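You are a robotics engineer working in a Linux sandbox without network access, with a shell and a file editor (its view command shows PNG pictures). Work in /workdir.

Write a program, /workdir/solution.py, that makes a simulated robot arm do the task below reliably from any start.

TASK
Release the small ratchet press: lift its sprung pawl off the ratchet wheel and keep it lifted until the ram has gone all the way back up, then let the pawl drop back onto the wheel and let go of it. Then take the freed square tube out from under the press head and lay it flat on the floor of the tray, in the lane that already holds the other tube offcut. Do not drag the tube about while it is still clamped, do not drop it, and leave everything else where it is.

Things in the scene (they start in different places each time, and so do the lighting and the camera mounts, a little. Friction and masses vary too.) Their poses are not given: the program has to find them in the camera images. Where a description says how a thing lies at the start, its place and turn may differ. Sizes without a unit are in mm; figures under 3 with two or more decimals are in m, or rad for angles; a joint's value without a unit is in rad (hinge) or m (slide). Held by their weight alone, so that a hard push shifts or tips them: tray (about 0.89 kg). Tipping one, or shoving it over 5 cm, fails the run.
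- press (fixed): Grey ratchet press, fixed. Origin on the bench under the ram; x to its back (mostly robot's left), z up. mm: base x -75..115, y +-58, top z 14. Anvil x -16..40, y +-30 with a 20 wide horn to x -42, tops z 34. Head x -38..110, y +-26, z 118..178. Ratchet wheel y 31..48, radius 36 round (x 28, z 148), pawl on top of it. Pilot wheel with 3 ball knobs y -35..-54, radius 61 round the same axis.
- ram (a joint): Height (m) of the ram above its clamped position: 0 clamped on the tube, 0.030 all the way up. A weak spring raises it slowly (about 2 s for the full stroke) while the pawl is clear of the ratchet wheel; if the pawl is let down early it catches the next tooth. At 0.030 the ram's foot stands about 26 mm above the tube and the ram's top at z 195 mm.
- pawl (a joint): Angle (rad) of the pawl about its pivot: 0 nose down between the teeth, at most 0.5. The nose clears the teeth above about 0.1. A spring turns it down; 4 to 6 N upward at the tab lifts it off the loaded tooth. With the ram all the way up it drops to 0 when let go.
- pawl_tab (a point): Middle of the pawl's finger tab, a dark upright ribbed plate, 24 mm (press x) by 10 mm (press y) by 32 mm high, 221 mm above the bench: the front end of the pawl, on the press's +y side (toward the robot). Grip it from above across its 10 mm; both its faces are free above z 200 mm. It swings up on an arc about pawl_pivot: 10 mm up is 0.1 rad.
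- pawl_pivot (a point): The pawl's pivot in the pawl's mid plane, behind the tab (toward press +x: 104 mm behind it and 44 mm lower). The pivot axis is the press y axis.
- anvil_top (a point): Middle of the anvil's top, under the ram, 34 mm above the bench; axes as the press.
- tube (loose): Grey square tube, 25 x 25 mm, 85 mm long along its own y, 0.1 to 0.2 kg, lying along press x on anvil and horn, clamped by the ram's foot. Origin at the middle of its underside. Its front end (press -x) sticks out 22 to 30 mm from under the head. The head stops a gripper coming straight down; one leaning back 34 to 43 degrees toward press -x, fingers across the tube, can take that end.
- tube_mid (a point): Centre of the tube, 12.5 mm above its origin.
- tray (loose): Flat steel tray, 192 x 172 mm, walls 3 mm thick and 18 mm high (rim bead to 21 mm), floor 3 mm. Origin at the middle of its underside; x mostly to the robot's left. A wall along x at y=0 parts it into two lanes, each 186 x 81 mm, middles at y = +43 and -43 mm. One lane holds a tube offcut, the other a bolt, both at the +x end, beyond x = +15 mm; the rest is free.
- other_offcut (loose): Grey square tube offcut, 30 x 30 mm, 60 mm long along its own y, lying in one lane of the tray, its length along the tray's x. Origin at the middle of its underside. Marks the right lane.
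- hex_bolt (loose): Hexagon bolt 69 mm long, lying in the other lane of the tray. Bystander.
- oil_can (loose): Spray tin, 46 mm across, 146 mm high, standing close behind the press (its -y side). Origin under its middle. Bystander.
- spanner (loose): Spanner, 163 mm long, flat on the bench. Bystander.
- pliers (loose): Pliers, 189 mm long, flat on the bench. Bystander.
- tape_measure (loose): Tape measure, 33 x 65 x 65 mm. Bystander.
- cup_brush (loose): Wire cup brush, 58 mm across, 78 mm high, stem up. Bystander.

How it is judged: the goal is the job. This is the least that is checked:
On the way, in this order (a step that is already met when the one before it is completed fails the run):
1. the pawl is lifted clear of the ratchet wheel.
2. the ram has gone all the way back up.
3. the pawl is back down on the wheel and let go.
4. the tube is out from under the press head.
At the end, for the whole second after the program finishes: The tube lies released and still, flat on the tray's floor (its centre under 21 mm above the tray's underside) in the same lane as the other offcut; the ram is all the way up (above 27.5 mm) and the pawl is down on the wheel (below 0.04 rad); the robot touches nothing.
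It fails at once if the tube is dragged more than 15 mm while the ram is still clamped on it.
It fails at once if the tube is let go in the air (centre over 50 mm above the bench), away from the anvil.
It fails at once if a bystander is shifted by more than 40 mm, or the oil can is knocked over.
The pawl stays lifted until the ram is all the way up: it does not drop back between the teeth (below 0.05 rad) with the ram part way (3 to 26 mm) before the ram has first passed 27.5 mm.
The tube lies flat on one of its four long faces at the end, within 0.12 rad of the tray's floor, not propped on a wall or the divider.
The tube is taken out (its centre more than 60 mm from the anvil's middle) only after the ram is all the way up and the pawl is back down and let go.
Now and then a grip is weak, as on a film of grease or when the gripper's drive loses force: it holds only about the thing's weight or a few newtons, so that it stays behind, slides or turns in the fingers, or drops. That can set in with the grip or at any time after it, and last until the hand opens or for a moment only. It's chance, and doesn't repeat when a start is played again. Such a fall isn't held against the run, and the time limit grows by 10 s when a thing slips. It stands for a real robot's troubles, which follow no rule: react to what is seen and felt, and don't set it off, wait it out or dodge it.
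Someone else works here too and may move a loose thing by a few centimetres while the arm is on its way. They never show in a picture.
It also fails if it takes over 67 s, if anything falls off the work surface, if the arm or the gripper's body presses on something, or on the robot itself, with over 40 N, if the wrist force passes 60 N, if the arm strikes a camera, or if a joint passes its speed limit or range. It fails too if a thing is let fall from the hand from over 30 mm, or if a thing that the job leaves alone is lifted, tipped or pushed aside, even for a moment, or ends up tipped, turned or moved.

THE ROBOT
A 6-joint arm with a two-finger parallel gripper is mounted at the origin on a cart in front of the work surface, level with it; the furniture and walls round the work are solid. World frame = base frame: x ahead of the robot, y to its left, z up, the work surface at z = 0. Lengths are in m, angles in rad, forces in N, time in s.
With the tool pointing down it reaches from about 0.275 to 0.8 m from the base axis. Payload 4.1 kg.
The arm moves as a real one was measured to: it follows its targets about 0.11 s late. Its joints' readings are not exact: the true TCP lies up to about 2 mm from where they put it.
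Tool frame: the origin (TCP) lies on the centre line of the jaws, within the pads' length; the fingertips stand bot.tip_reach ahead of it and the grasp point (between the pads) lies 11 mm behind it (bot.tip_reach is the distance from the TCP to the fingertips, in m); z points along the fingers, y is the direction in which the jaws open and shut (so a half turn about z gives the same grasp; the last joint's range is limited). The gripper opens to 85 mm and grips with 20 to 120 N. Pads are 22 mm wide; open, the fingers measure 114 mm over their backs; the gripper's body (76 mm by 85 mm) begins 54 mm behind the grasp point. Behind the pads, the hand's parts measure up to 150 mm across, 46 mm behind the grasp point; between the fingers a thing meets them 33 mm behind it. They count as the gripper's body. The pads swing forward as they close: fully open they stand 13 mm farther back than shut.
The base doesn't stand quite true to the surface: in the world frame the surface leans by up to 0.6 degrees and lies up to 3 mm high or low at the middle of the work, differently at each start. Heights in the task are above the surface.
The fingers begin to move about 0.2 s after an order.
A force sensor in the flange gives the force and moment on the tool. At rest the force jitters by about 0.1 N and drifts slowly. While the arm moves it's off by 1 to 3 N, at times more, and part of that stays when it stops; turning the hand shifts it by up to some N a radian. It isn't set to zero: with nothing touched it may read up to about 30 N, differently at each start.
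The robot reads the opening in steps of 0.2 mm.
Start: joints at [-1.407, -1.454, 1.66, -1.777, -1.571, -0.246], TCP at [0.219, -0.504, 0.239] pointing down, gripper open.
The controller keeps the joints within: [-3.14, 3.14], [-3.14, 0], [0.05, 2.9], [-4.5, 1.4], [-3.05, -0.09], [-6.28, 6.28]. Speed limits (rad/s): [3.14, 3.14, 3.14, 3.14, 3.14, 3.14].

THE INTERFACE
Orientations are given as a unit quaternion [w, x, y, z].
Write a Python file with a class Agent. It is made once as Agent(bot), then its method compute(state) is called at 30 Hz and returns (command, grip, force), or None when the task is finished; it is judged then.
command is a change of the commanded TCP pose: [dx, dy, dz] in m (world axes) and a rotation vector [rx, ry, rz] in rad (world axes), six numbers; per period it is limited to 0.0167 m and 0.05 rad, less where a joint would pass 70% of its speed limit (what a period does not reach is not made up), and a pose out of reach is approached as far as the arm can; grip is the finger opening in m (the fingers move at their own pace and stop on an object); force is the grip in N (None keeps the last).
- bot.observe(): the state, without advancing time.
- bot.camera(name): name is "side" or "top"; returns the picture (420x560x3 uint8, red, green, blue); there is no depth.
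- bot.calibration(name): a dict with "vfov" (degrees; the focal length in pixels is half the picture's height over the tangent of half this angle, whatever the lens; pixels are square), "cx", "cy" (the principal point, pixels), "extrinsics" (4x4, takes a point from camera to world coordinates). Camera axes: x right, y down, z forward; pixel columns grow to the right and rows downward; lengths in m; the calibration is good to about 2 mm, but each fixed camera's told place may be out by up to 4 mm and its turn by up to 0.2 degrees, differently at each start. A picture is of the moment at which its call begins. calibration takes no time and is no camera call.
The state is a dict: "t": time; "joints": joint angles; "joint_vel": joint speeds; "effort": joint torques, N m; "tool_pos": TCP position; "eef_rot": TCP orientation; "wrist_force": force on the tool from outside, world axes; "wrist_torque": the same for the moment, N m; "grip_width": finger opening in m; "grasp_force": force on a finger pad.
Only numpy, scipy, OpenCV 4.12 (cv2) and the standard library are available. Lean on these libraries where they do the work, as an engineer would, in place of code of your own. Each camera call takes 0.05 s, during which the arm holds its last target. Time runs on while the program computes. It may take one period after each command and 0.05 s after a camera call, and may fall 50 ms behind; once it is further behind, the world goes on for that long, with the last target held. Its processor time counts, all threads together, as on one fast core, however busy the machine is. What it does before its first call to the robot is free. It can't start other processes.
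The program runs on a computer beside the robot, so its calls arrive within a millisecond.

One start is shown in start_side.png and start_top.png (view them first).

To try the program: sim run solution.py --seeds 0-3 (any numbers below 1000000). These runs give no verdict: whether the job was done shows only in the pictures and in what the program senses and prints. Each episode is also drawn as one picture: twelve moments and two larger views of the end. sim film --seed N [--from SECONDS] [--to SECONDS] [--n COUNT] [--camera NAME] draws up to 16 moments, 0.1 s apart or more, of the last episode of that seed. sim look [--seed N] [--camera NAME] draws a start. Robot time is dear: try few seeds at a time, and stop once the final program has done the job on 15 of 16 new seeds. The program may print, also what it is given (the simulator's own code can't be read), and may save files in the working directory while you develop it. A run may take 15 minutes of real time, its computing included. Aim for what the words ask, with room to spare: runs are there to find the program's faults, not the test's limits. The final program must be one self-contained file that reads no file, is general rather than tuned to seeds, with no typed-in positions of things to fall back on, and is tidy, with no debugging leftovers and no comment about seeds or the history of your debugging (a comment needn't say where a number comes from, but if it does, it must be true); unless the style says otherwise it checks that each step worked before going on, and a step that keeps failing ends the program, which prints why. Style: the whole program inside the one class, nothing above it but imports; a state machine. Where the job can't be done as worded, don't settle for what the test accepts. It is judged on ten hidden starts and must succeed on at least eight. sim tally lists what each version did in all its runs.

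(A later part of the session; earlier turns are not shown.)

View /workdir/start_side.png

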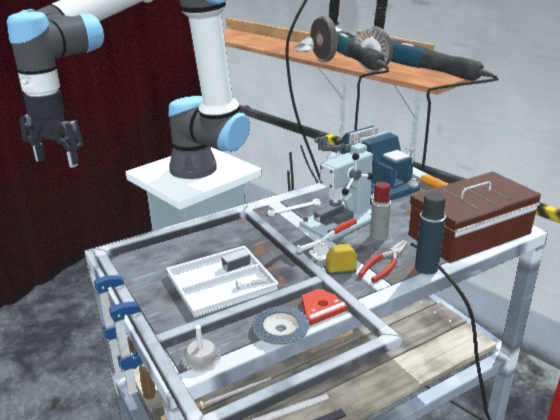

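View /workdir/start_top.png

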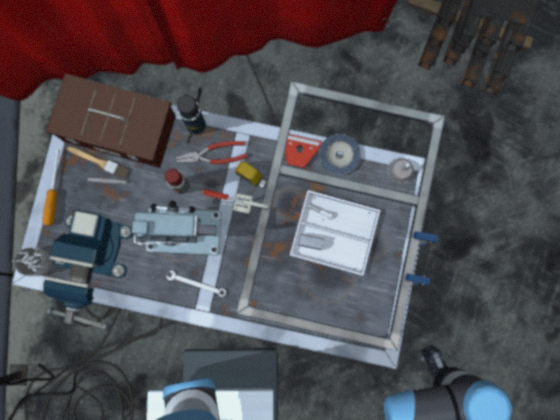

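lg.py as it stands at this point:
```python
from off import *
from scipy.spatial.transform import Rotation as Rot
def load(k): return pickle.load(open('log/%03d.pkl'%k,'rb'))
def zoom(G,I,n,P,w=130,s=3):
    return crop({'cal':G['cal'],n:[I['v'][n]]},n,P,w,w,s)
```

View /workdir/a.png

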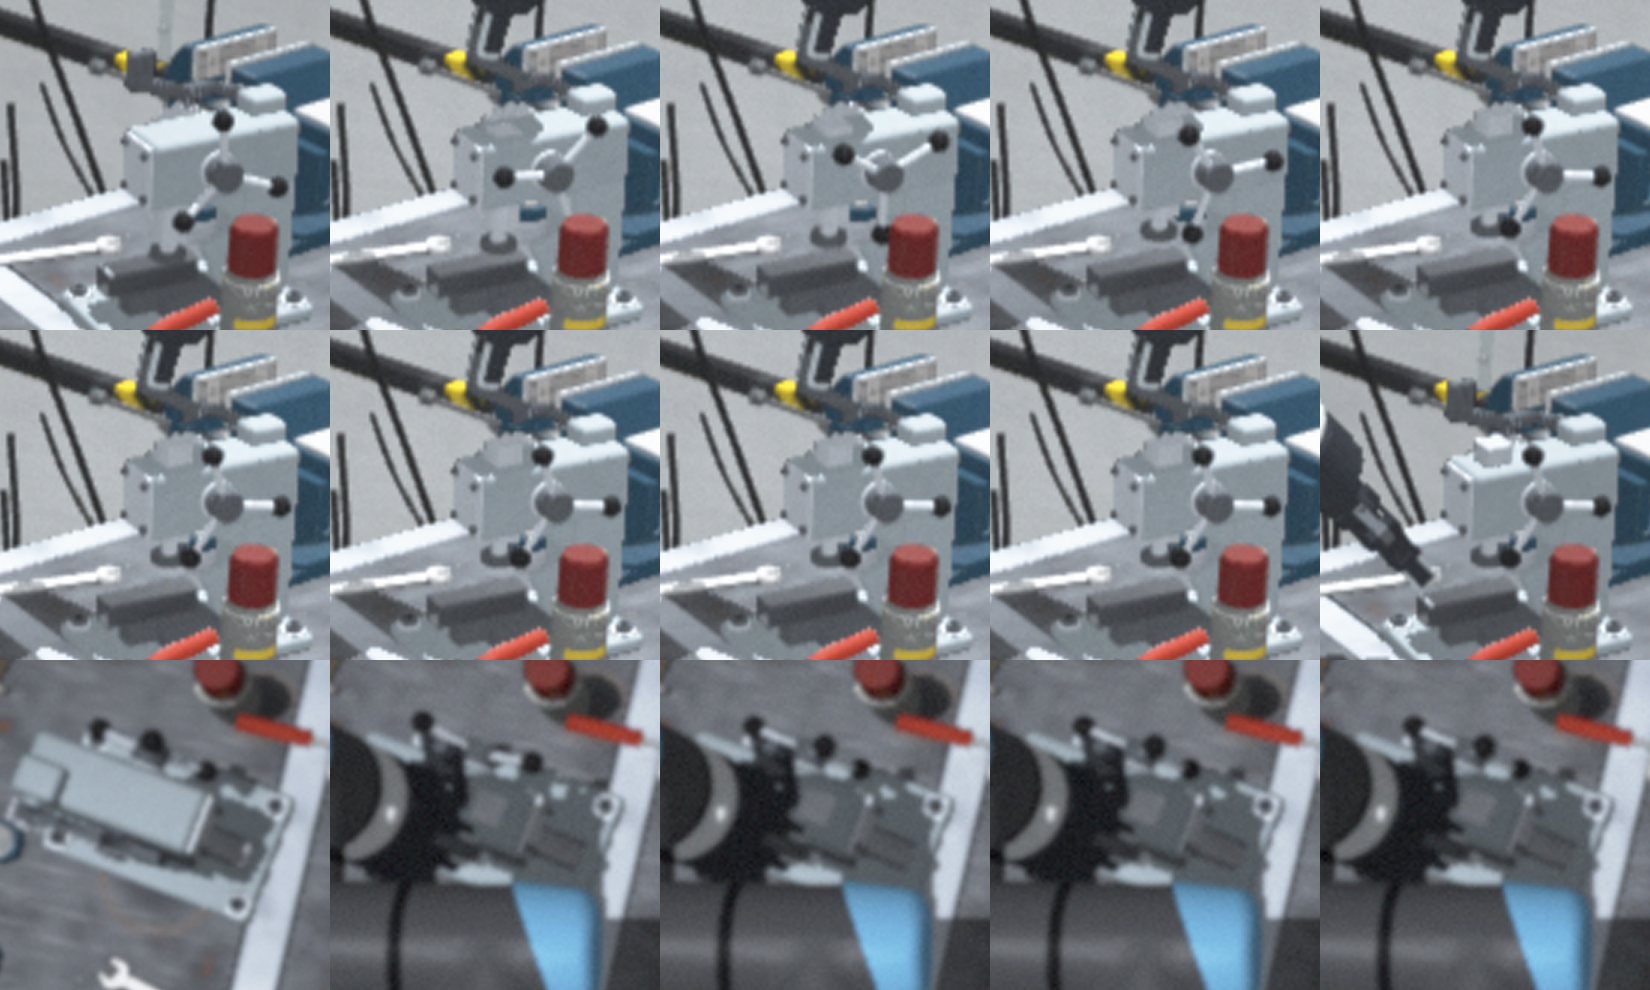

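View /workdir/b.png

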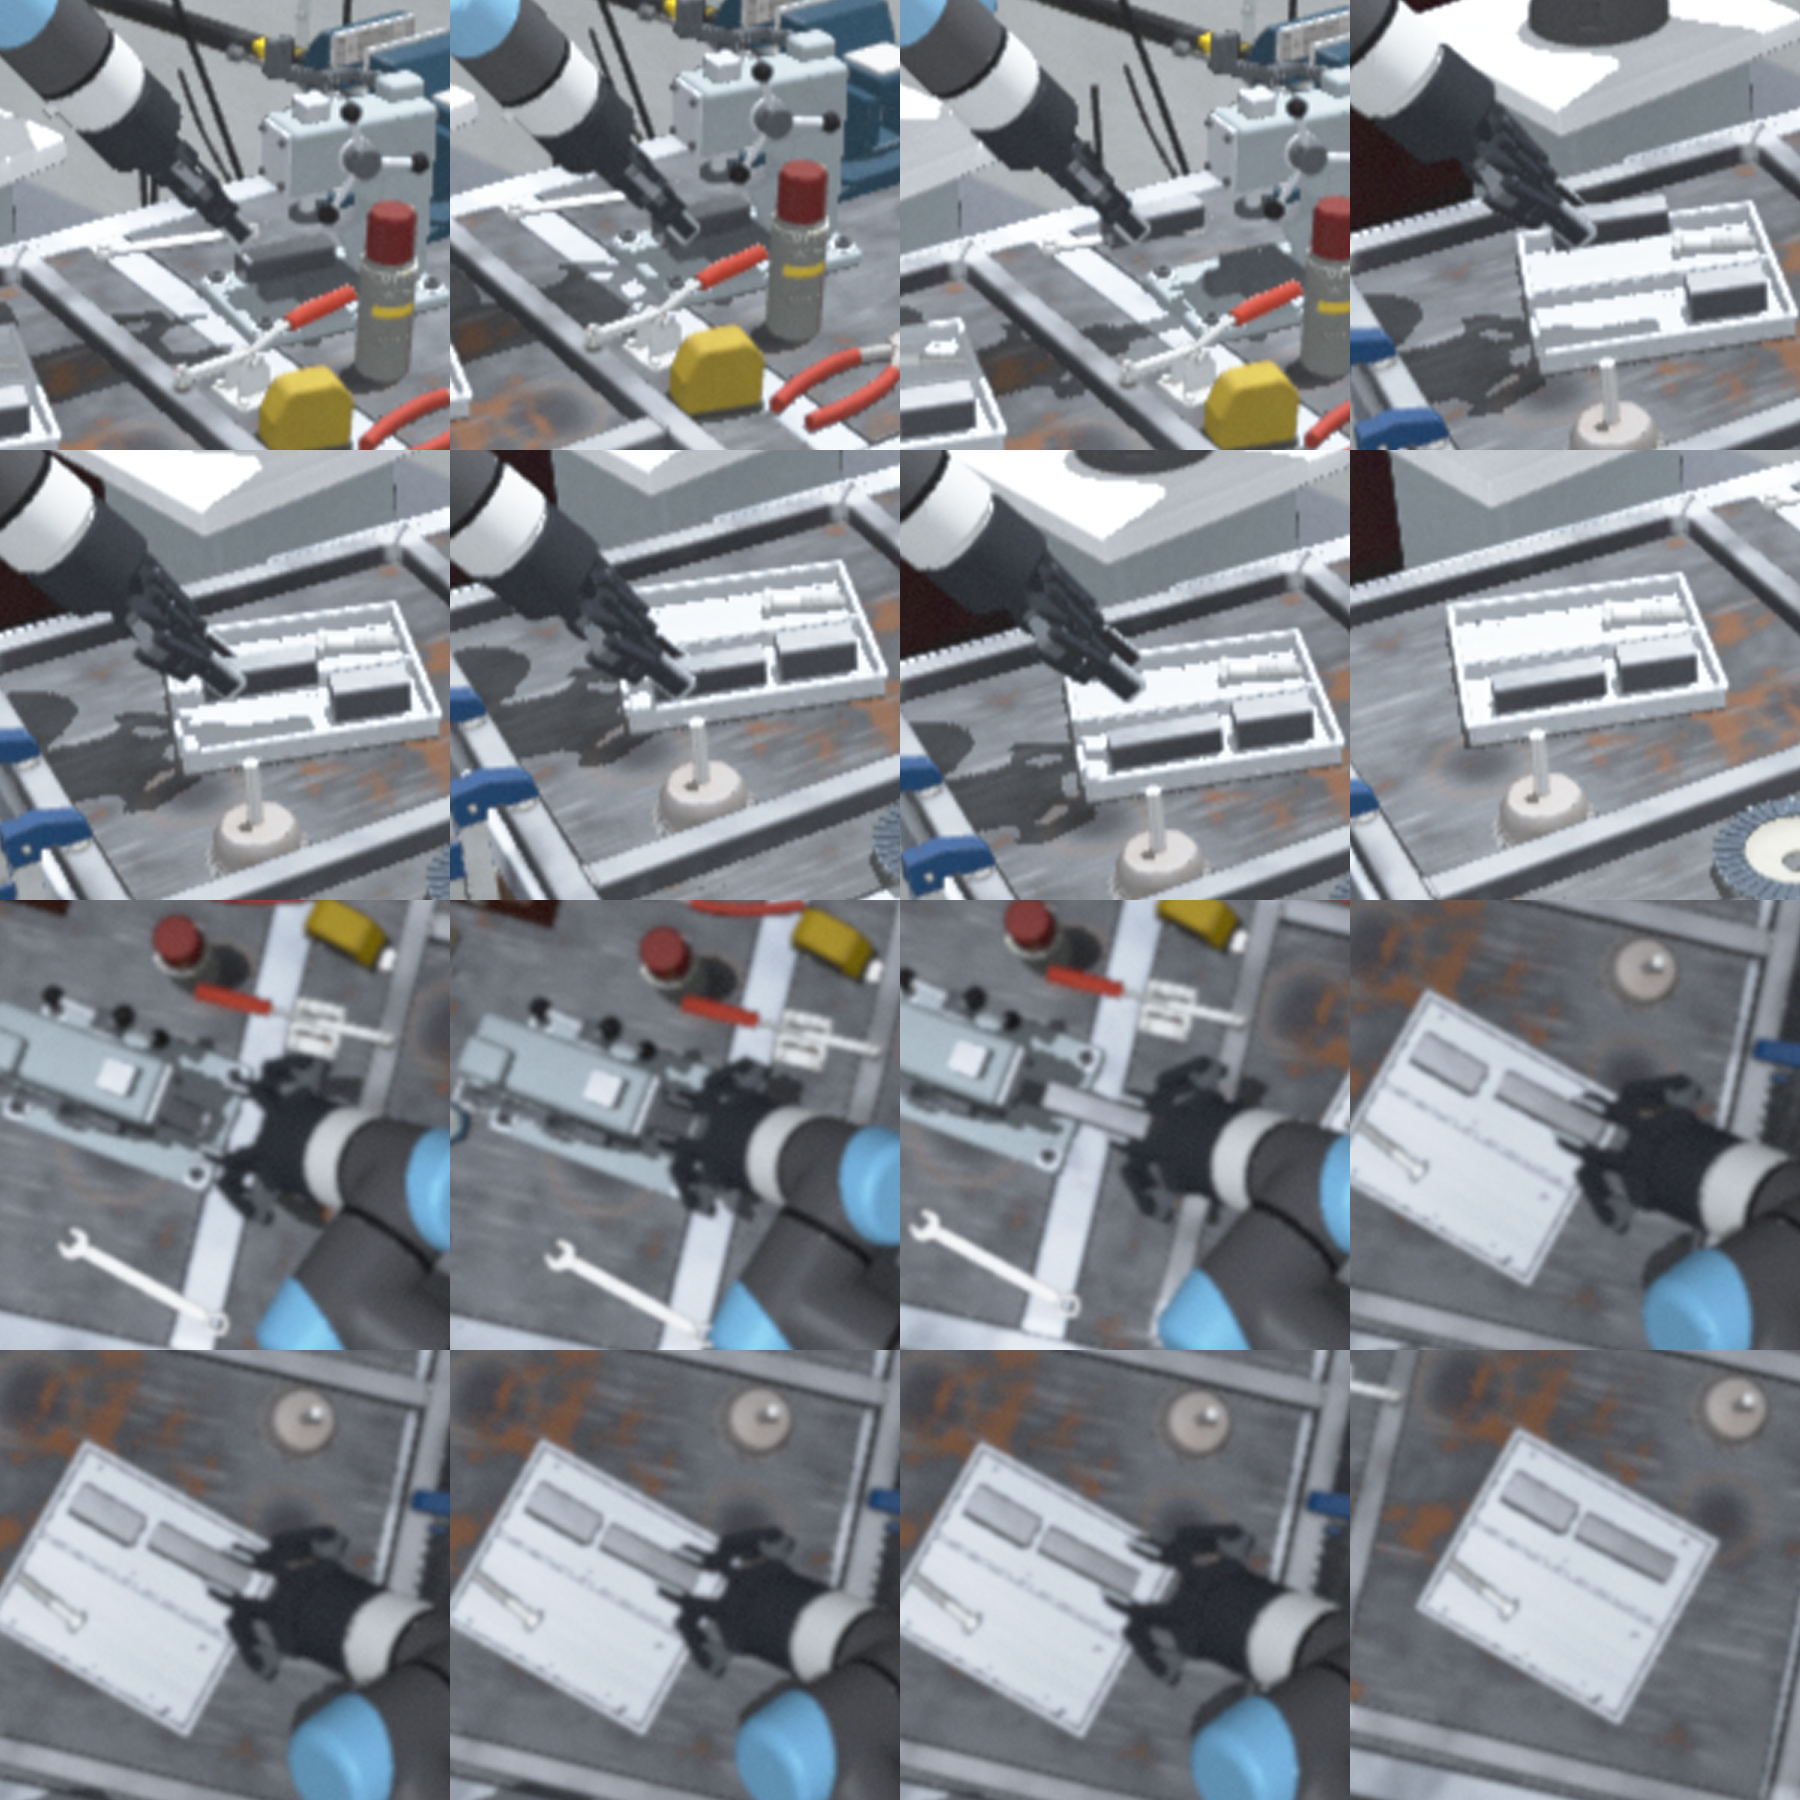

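```bash
cd /workdir; sim run dev.py --seeds 1-6 | grep -v '  > '
```

```text
seed 1: ran (29.82 s, 0.26 s of it while the program computed)
  peaks (forces smoothed over 0.04 s; joint_speed as a share of its limit): {'wrist_N': 22.68, 'joint_speed': 0.4}
  printed:
    /workdir/log/004.pkl
    touch True [ 3.72601933e-05 -5.47590544e-05  2.82675822e-03] [-3.72601933e-05  5.47590544e-05  1.39908446e-04]
    tab 0.009078 -0.0033187659890493715 [-1.77896472 -0.04433015  3.52807369]
    press [ 0.55337947  0.07264771 -0.0024813   1.66851999] [5.56689526e-01 7.13902869e-02 2.19693776e-04 1.66973395e+00] {'top': array([-0.20419978,  2.01277775]), 'side': array([-0.50813285,  1.70736353])}
    tube 0.023318
    tray [ 0.482      -0.265      -0.0024813   1.27554365] [ 4.86000000e-01 -2.65000000e-01  2.19693776e-04  1.27554365e+00]
    down True [-7.53503034e-06  3.35254289e-05  1.64626355e-03]
seed 2: ran (30.37 s, 0.4 s of it while the program computed)
  peaks (forces smoothed over 0.04 s; joint_speed as a share of its limit): {'wrist_N': 15.95, 'joint_speed': 0.39}
  printed:
    /workdir/log/002.pkl
    touch True [ 1.88096057e-05 -5.03429493e-05  1.44529767e-03] [-1.88096057e-05  5.03429493e-05  1.88035666e-04]
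    tab 0.009078 0.0011614981646512774 [-0.0594919  -0.47162574  1.24559958]
    press [ 5.68127866e-01  4.09933512e-02 -5.47712232e-04  1.67140485e+00] [5.67039713e-01 4.07221557e-02 8.29316491e-04 1.67121556e+00] {'top': array([-0.37516318, -0.4764432 ]), 'side': array([0.63613708, 0.61931389])}
    tube 0.023496
    tray [ 4.83600000e-01 -2.74000000e-01 -5.47712232e-04  1.28754365e+00] [ 4.83200000e-01 -2.73400000e-01  8.29316491e-04  1.29754365e+00]
    down True [-2.26072383e-05  6.30721214e-05 -1.98555735e-03]
seed 3: ran (29.82 s, 0.29 s of it while the program computed)
  peaks (forces smoothed over 0.04 s; joint_speed as a share of its limit): {'wrist_N': 13.74, 'joint_speed': 0.47}
  printed:
    /workdir/log/001.pkl
    touch True [ 3.58342575e-06 -1.30414759e-05  3.42806234e-05] [-3.58342575e-06  1.30414759e-05  2.65719377e-04]
    tab 0.009078 0.0029609935405622164 [ 1.10256118 -0.6096728  -0.76281574]
    press [ 0.48654237  0.05743971 -0.00290615  1.46543107] [ 0.48376277  0.05831494 -0.00288562  1.46533428] {'top': array([ 0.53900029, -0.15034578]), 'side': array([1.81042236, 1.84192034])}
    tube 0.023318
    tray [ 0.5386     -0.311      -0.00290615  1.13791731] [ 0.537      -0.3088     -0.00288562  1.12791731]
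    down True [3.80225900e-06 1.43663992e-05 4.83290499e-03]
seed 4: ran (30.06 s, 0.39 s of it while the program computed)
  peaks (forces smoothed over 0.04 s; joint_speed as a share of its limit): {'wrist_N': 19.63, 'joint_speed': 0.41}
  printed:
    /workdir/log/003.pkl
    touch True [ 7.64900080e-06 -3.46454865e-05  2.72747702e-03] [-7.64900080e-06  3.46454865e-05  2.39189651e-04]
    tab 0.009078 -0.004434922261086626 [-0.73160416  0.42468161  2.24581591]
    press [5.27241348e-01 4.00190137e-02 5.45197888e-04 1.64189928e+00] [0.53157367 0.03887749 0.00314712 1.64263309] {'top': array([-0.95488049,  2.60094424]), 'side': array([-1.46451241,  0.14268577])}
    tube 0.023318
    tray [ 4.57400000e-01 -3.42000000e-01  5.45197888e-04  1.14191731e+00] [ 0.4624     -0.3414      0.00314712  1.13591731]
    down True [-1.93397114e-05  2.59780485e-05  1.99915073e-03]
seed 5: ran (30.82 s, 0.39 s of it while the program computed)
  peaks (forces smoothed over 0.04 s; joint_speed as a share of its limit): {'wrist_N': 16.69, 'joint_speed': 0.54}
  printed:
    /workdir/log/005.pkl
    touch True [ 1.41587067e-05 -3.87590530e-05  1.75571597e-03] [-1.41587067e-05  3.87590530e-05  2.10950695e-04]
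    tab 0.009078 -0.003506536001345729 [-1.24371158  0.16304366  2.93642094]
    press [ 4.78648624e-01  7.26850885e-02 -6.25134429e-04  1.14685074e+00] [4.81420053e-01 7.05717935e-02 1.07085812e-03 1.14766935e+00] {'top': array([-0.81276405,  0.50012741]), 'side': array([-0.66697479, -0.44034328])}
    tube 0.023318
    tray [ 4.55400000e-01 -3.21000000e-01 -6.25134429e-04  1.07229097e+00] [ 4.58800000e-01 -3.22000000e-01  1.07085812e-03  1.08229097e+00]
    down True [ 1.11020306e-06  4.22938548e-05 -2.36625365e-03]
seed 6: ran (30.59 s, 0.46 s of it while the program computed)
  peaks (forces smoothed over 0.04 s; joint_speed as a share of its limit): {'wrist_N': 13.29, 'joint_speed': 0.42}
  printed:
    /workdir/log/006.pkl
    touch True [ 1.04294047e-05 -3.63304097e-06  3.04036777e-03] [-1.04294047e-05  3.63304097e-06  2.59632231e-04]
    tab 0.009078 0.00033996854172104715 [-0.08973101 -0.17856056  2.47306422]
    press [5.00735562e-01 7.26385371e-02 6.79477989e-04 1.61705565e+00] [0.50045641 0.07176747 0.0035779  1.6172668 ] {'top': array([0.4386906 , 1.19601784]), 'side': array([1.66186381, 0.70235828])}
    tube 0.023496
    tray [ 4.72400000e-01 -3.43000000e-01  6.79477989e-04  1.05791731e+00] [ 0.472      -0.3414      0.0035779   1.05191731]
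    down True [-3.11775954e-05  2.40616149e-05  3.34874519e-04]
seed 1 drawn, picture: /workdir/pics/film_31_1.png
seed 2 drawn, picture: /workdir/pics/film_31_2.png
seed 3 drawn, picture: /workdir/pics/film_31_3.png
seed 4 drawn, picture: /workdir/pics/film_31_4.png
seed 5 drawn, picture: /workdir/pics/film_31_5.png
seed 6 drawn, picture: /workdir/pics/film_31_6.png
6 run
```

```bash
cd /workdir; python3 - <<'E'
from lg import *
ims=[]
for k in range(1,7):
    G=load(k);I=G['I']
    for i,n in((11,'side'),(12,'side'),(12,'top'),(14,'side'),(14,'top'),(-1,'top')):
        ims.append(zoom(G,I[i],n,I[i if i>0 else 14]['st']['tool_pos'],106,3)[0])
    L=G['L'];print(k,np.round([min(l[1]['grip_width'] for l in L if l[0]=='lay')],4), [np.round(I[i]['st']['wrist_torque']-I[10]['st']['wrist_torque'],3) for i in (9,11)], I[12]['st']['joints'])
cv2.imwrite('a.png',grid(ims,6))
E
```

View /workdir/a.png

```text
1 [0.023] [array([-0.769,  0.072, -0.038]), array([-1.072,  0.098, -0.046])] [-1.097 -1.09   1.606 -1.624 -1.053  0.782]
2 [0.024] [array([-0.366,  0.006,  0.023]), array([-0.632, -0.012,  0.02 ])] [-1.024 -1.005  1.453 -1.519 -1.088  0.704]
3 [0.023] [array([-0.798, -0.108,  0.012]), array([-1.144, -0.158,  0.003])] [-1.237 -1.138  1.653 -1.556 -1.121  0.639]
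4 [0.023] [array([-0.6  , -0.105,  0.015]), array([-0.929, -0.13 ,  0.014])] [-1.119 -1.178  1.721 -1.577 -1.129  0.624]
5 [0.023] [array([-0.983,  0.376,  0.051]), array([-1.333,  0.529,  0.017])] [-1.153 -1.047  1.532 -1.598 -1.048  0.792]
6 [0.024] [array([-0.811, -0.148, -0.051]), array([-1.014, -0.144, -0.022])] [-1.147 -0.994  1.445 -1.574 -1.039  0.813]
```

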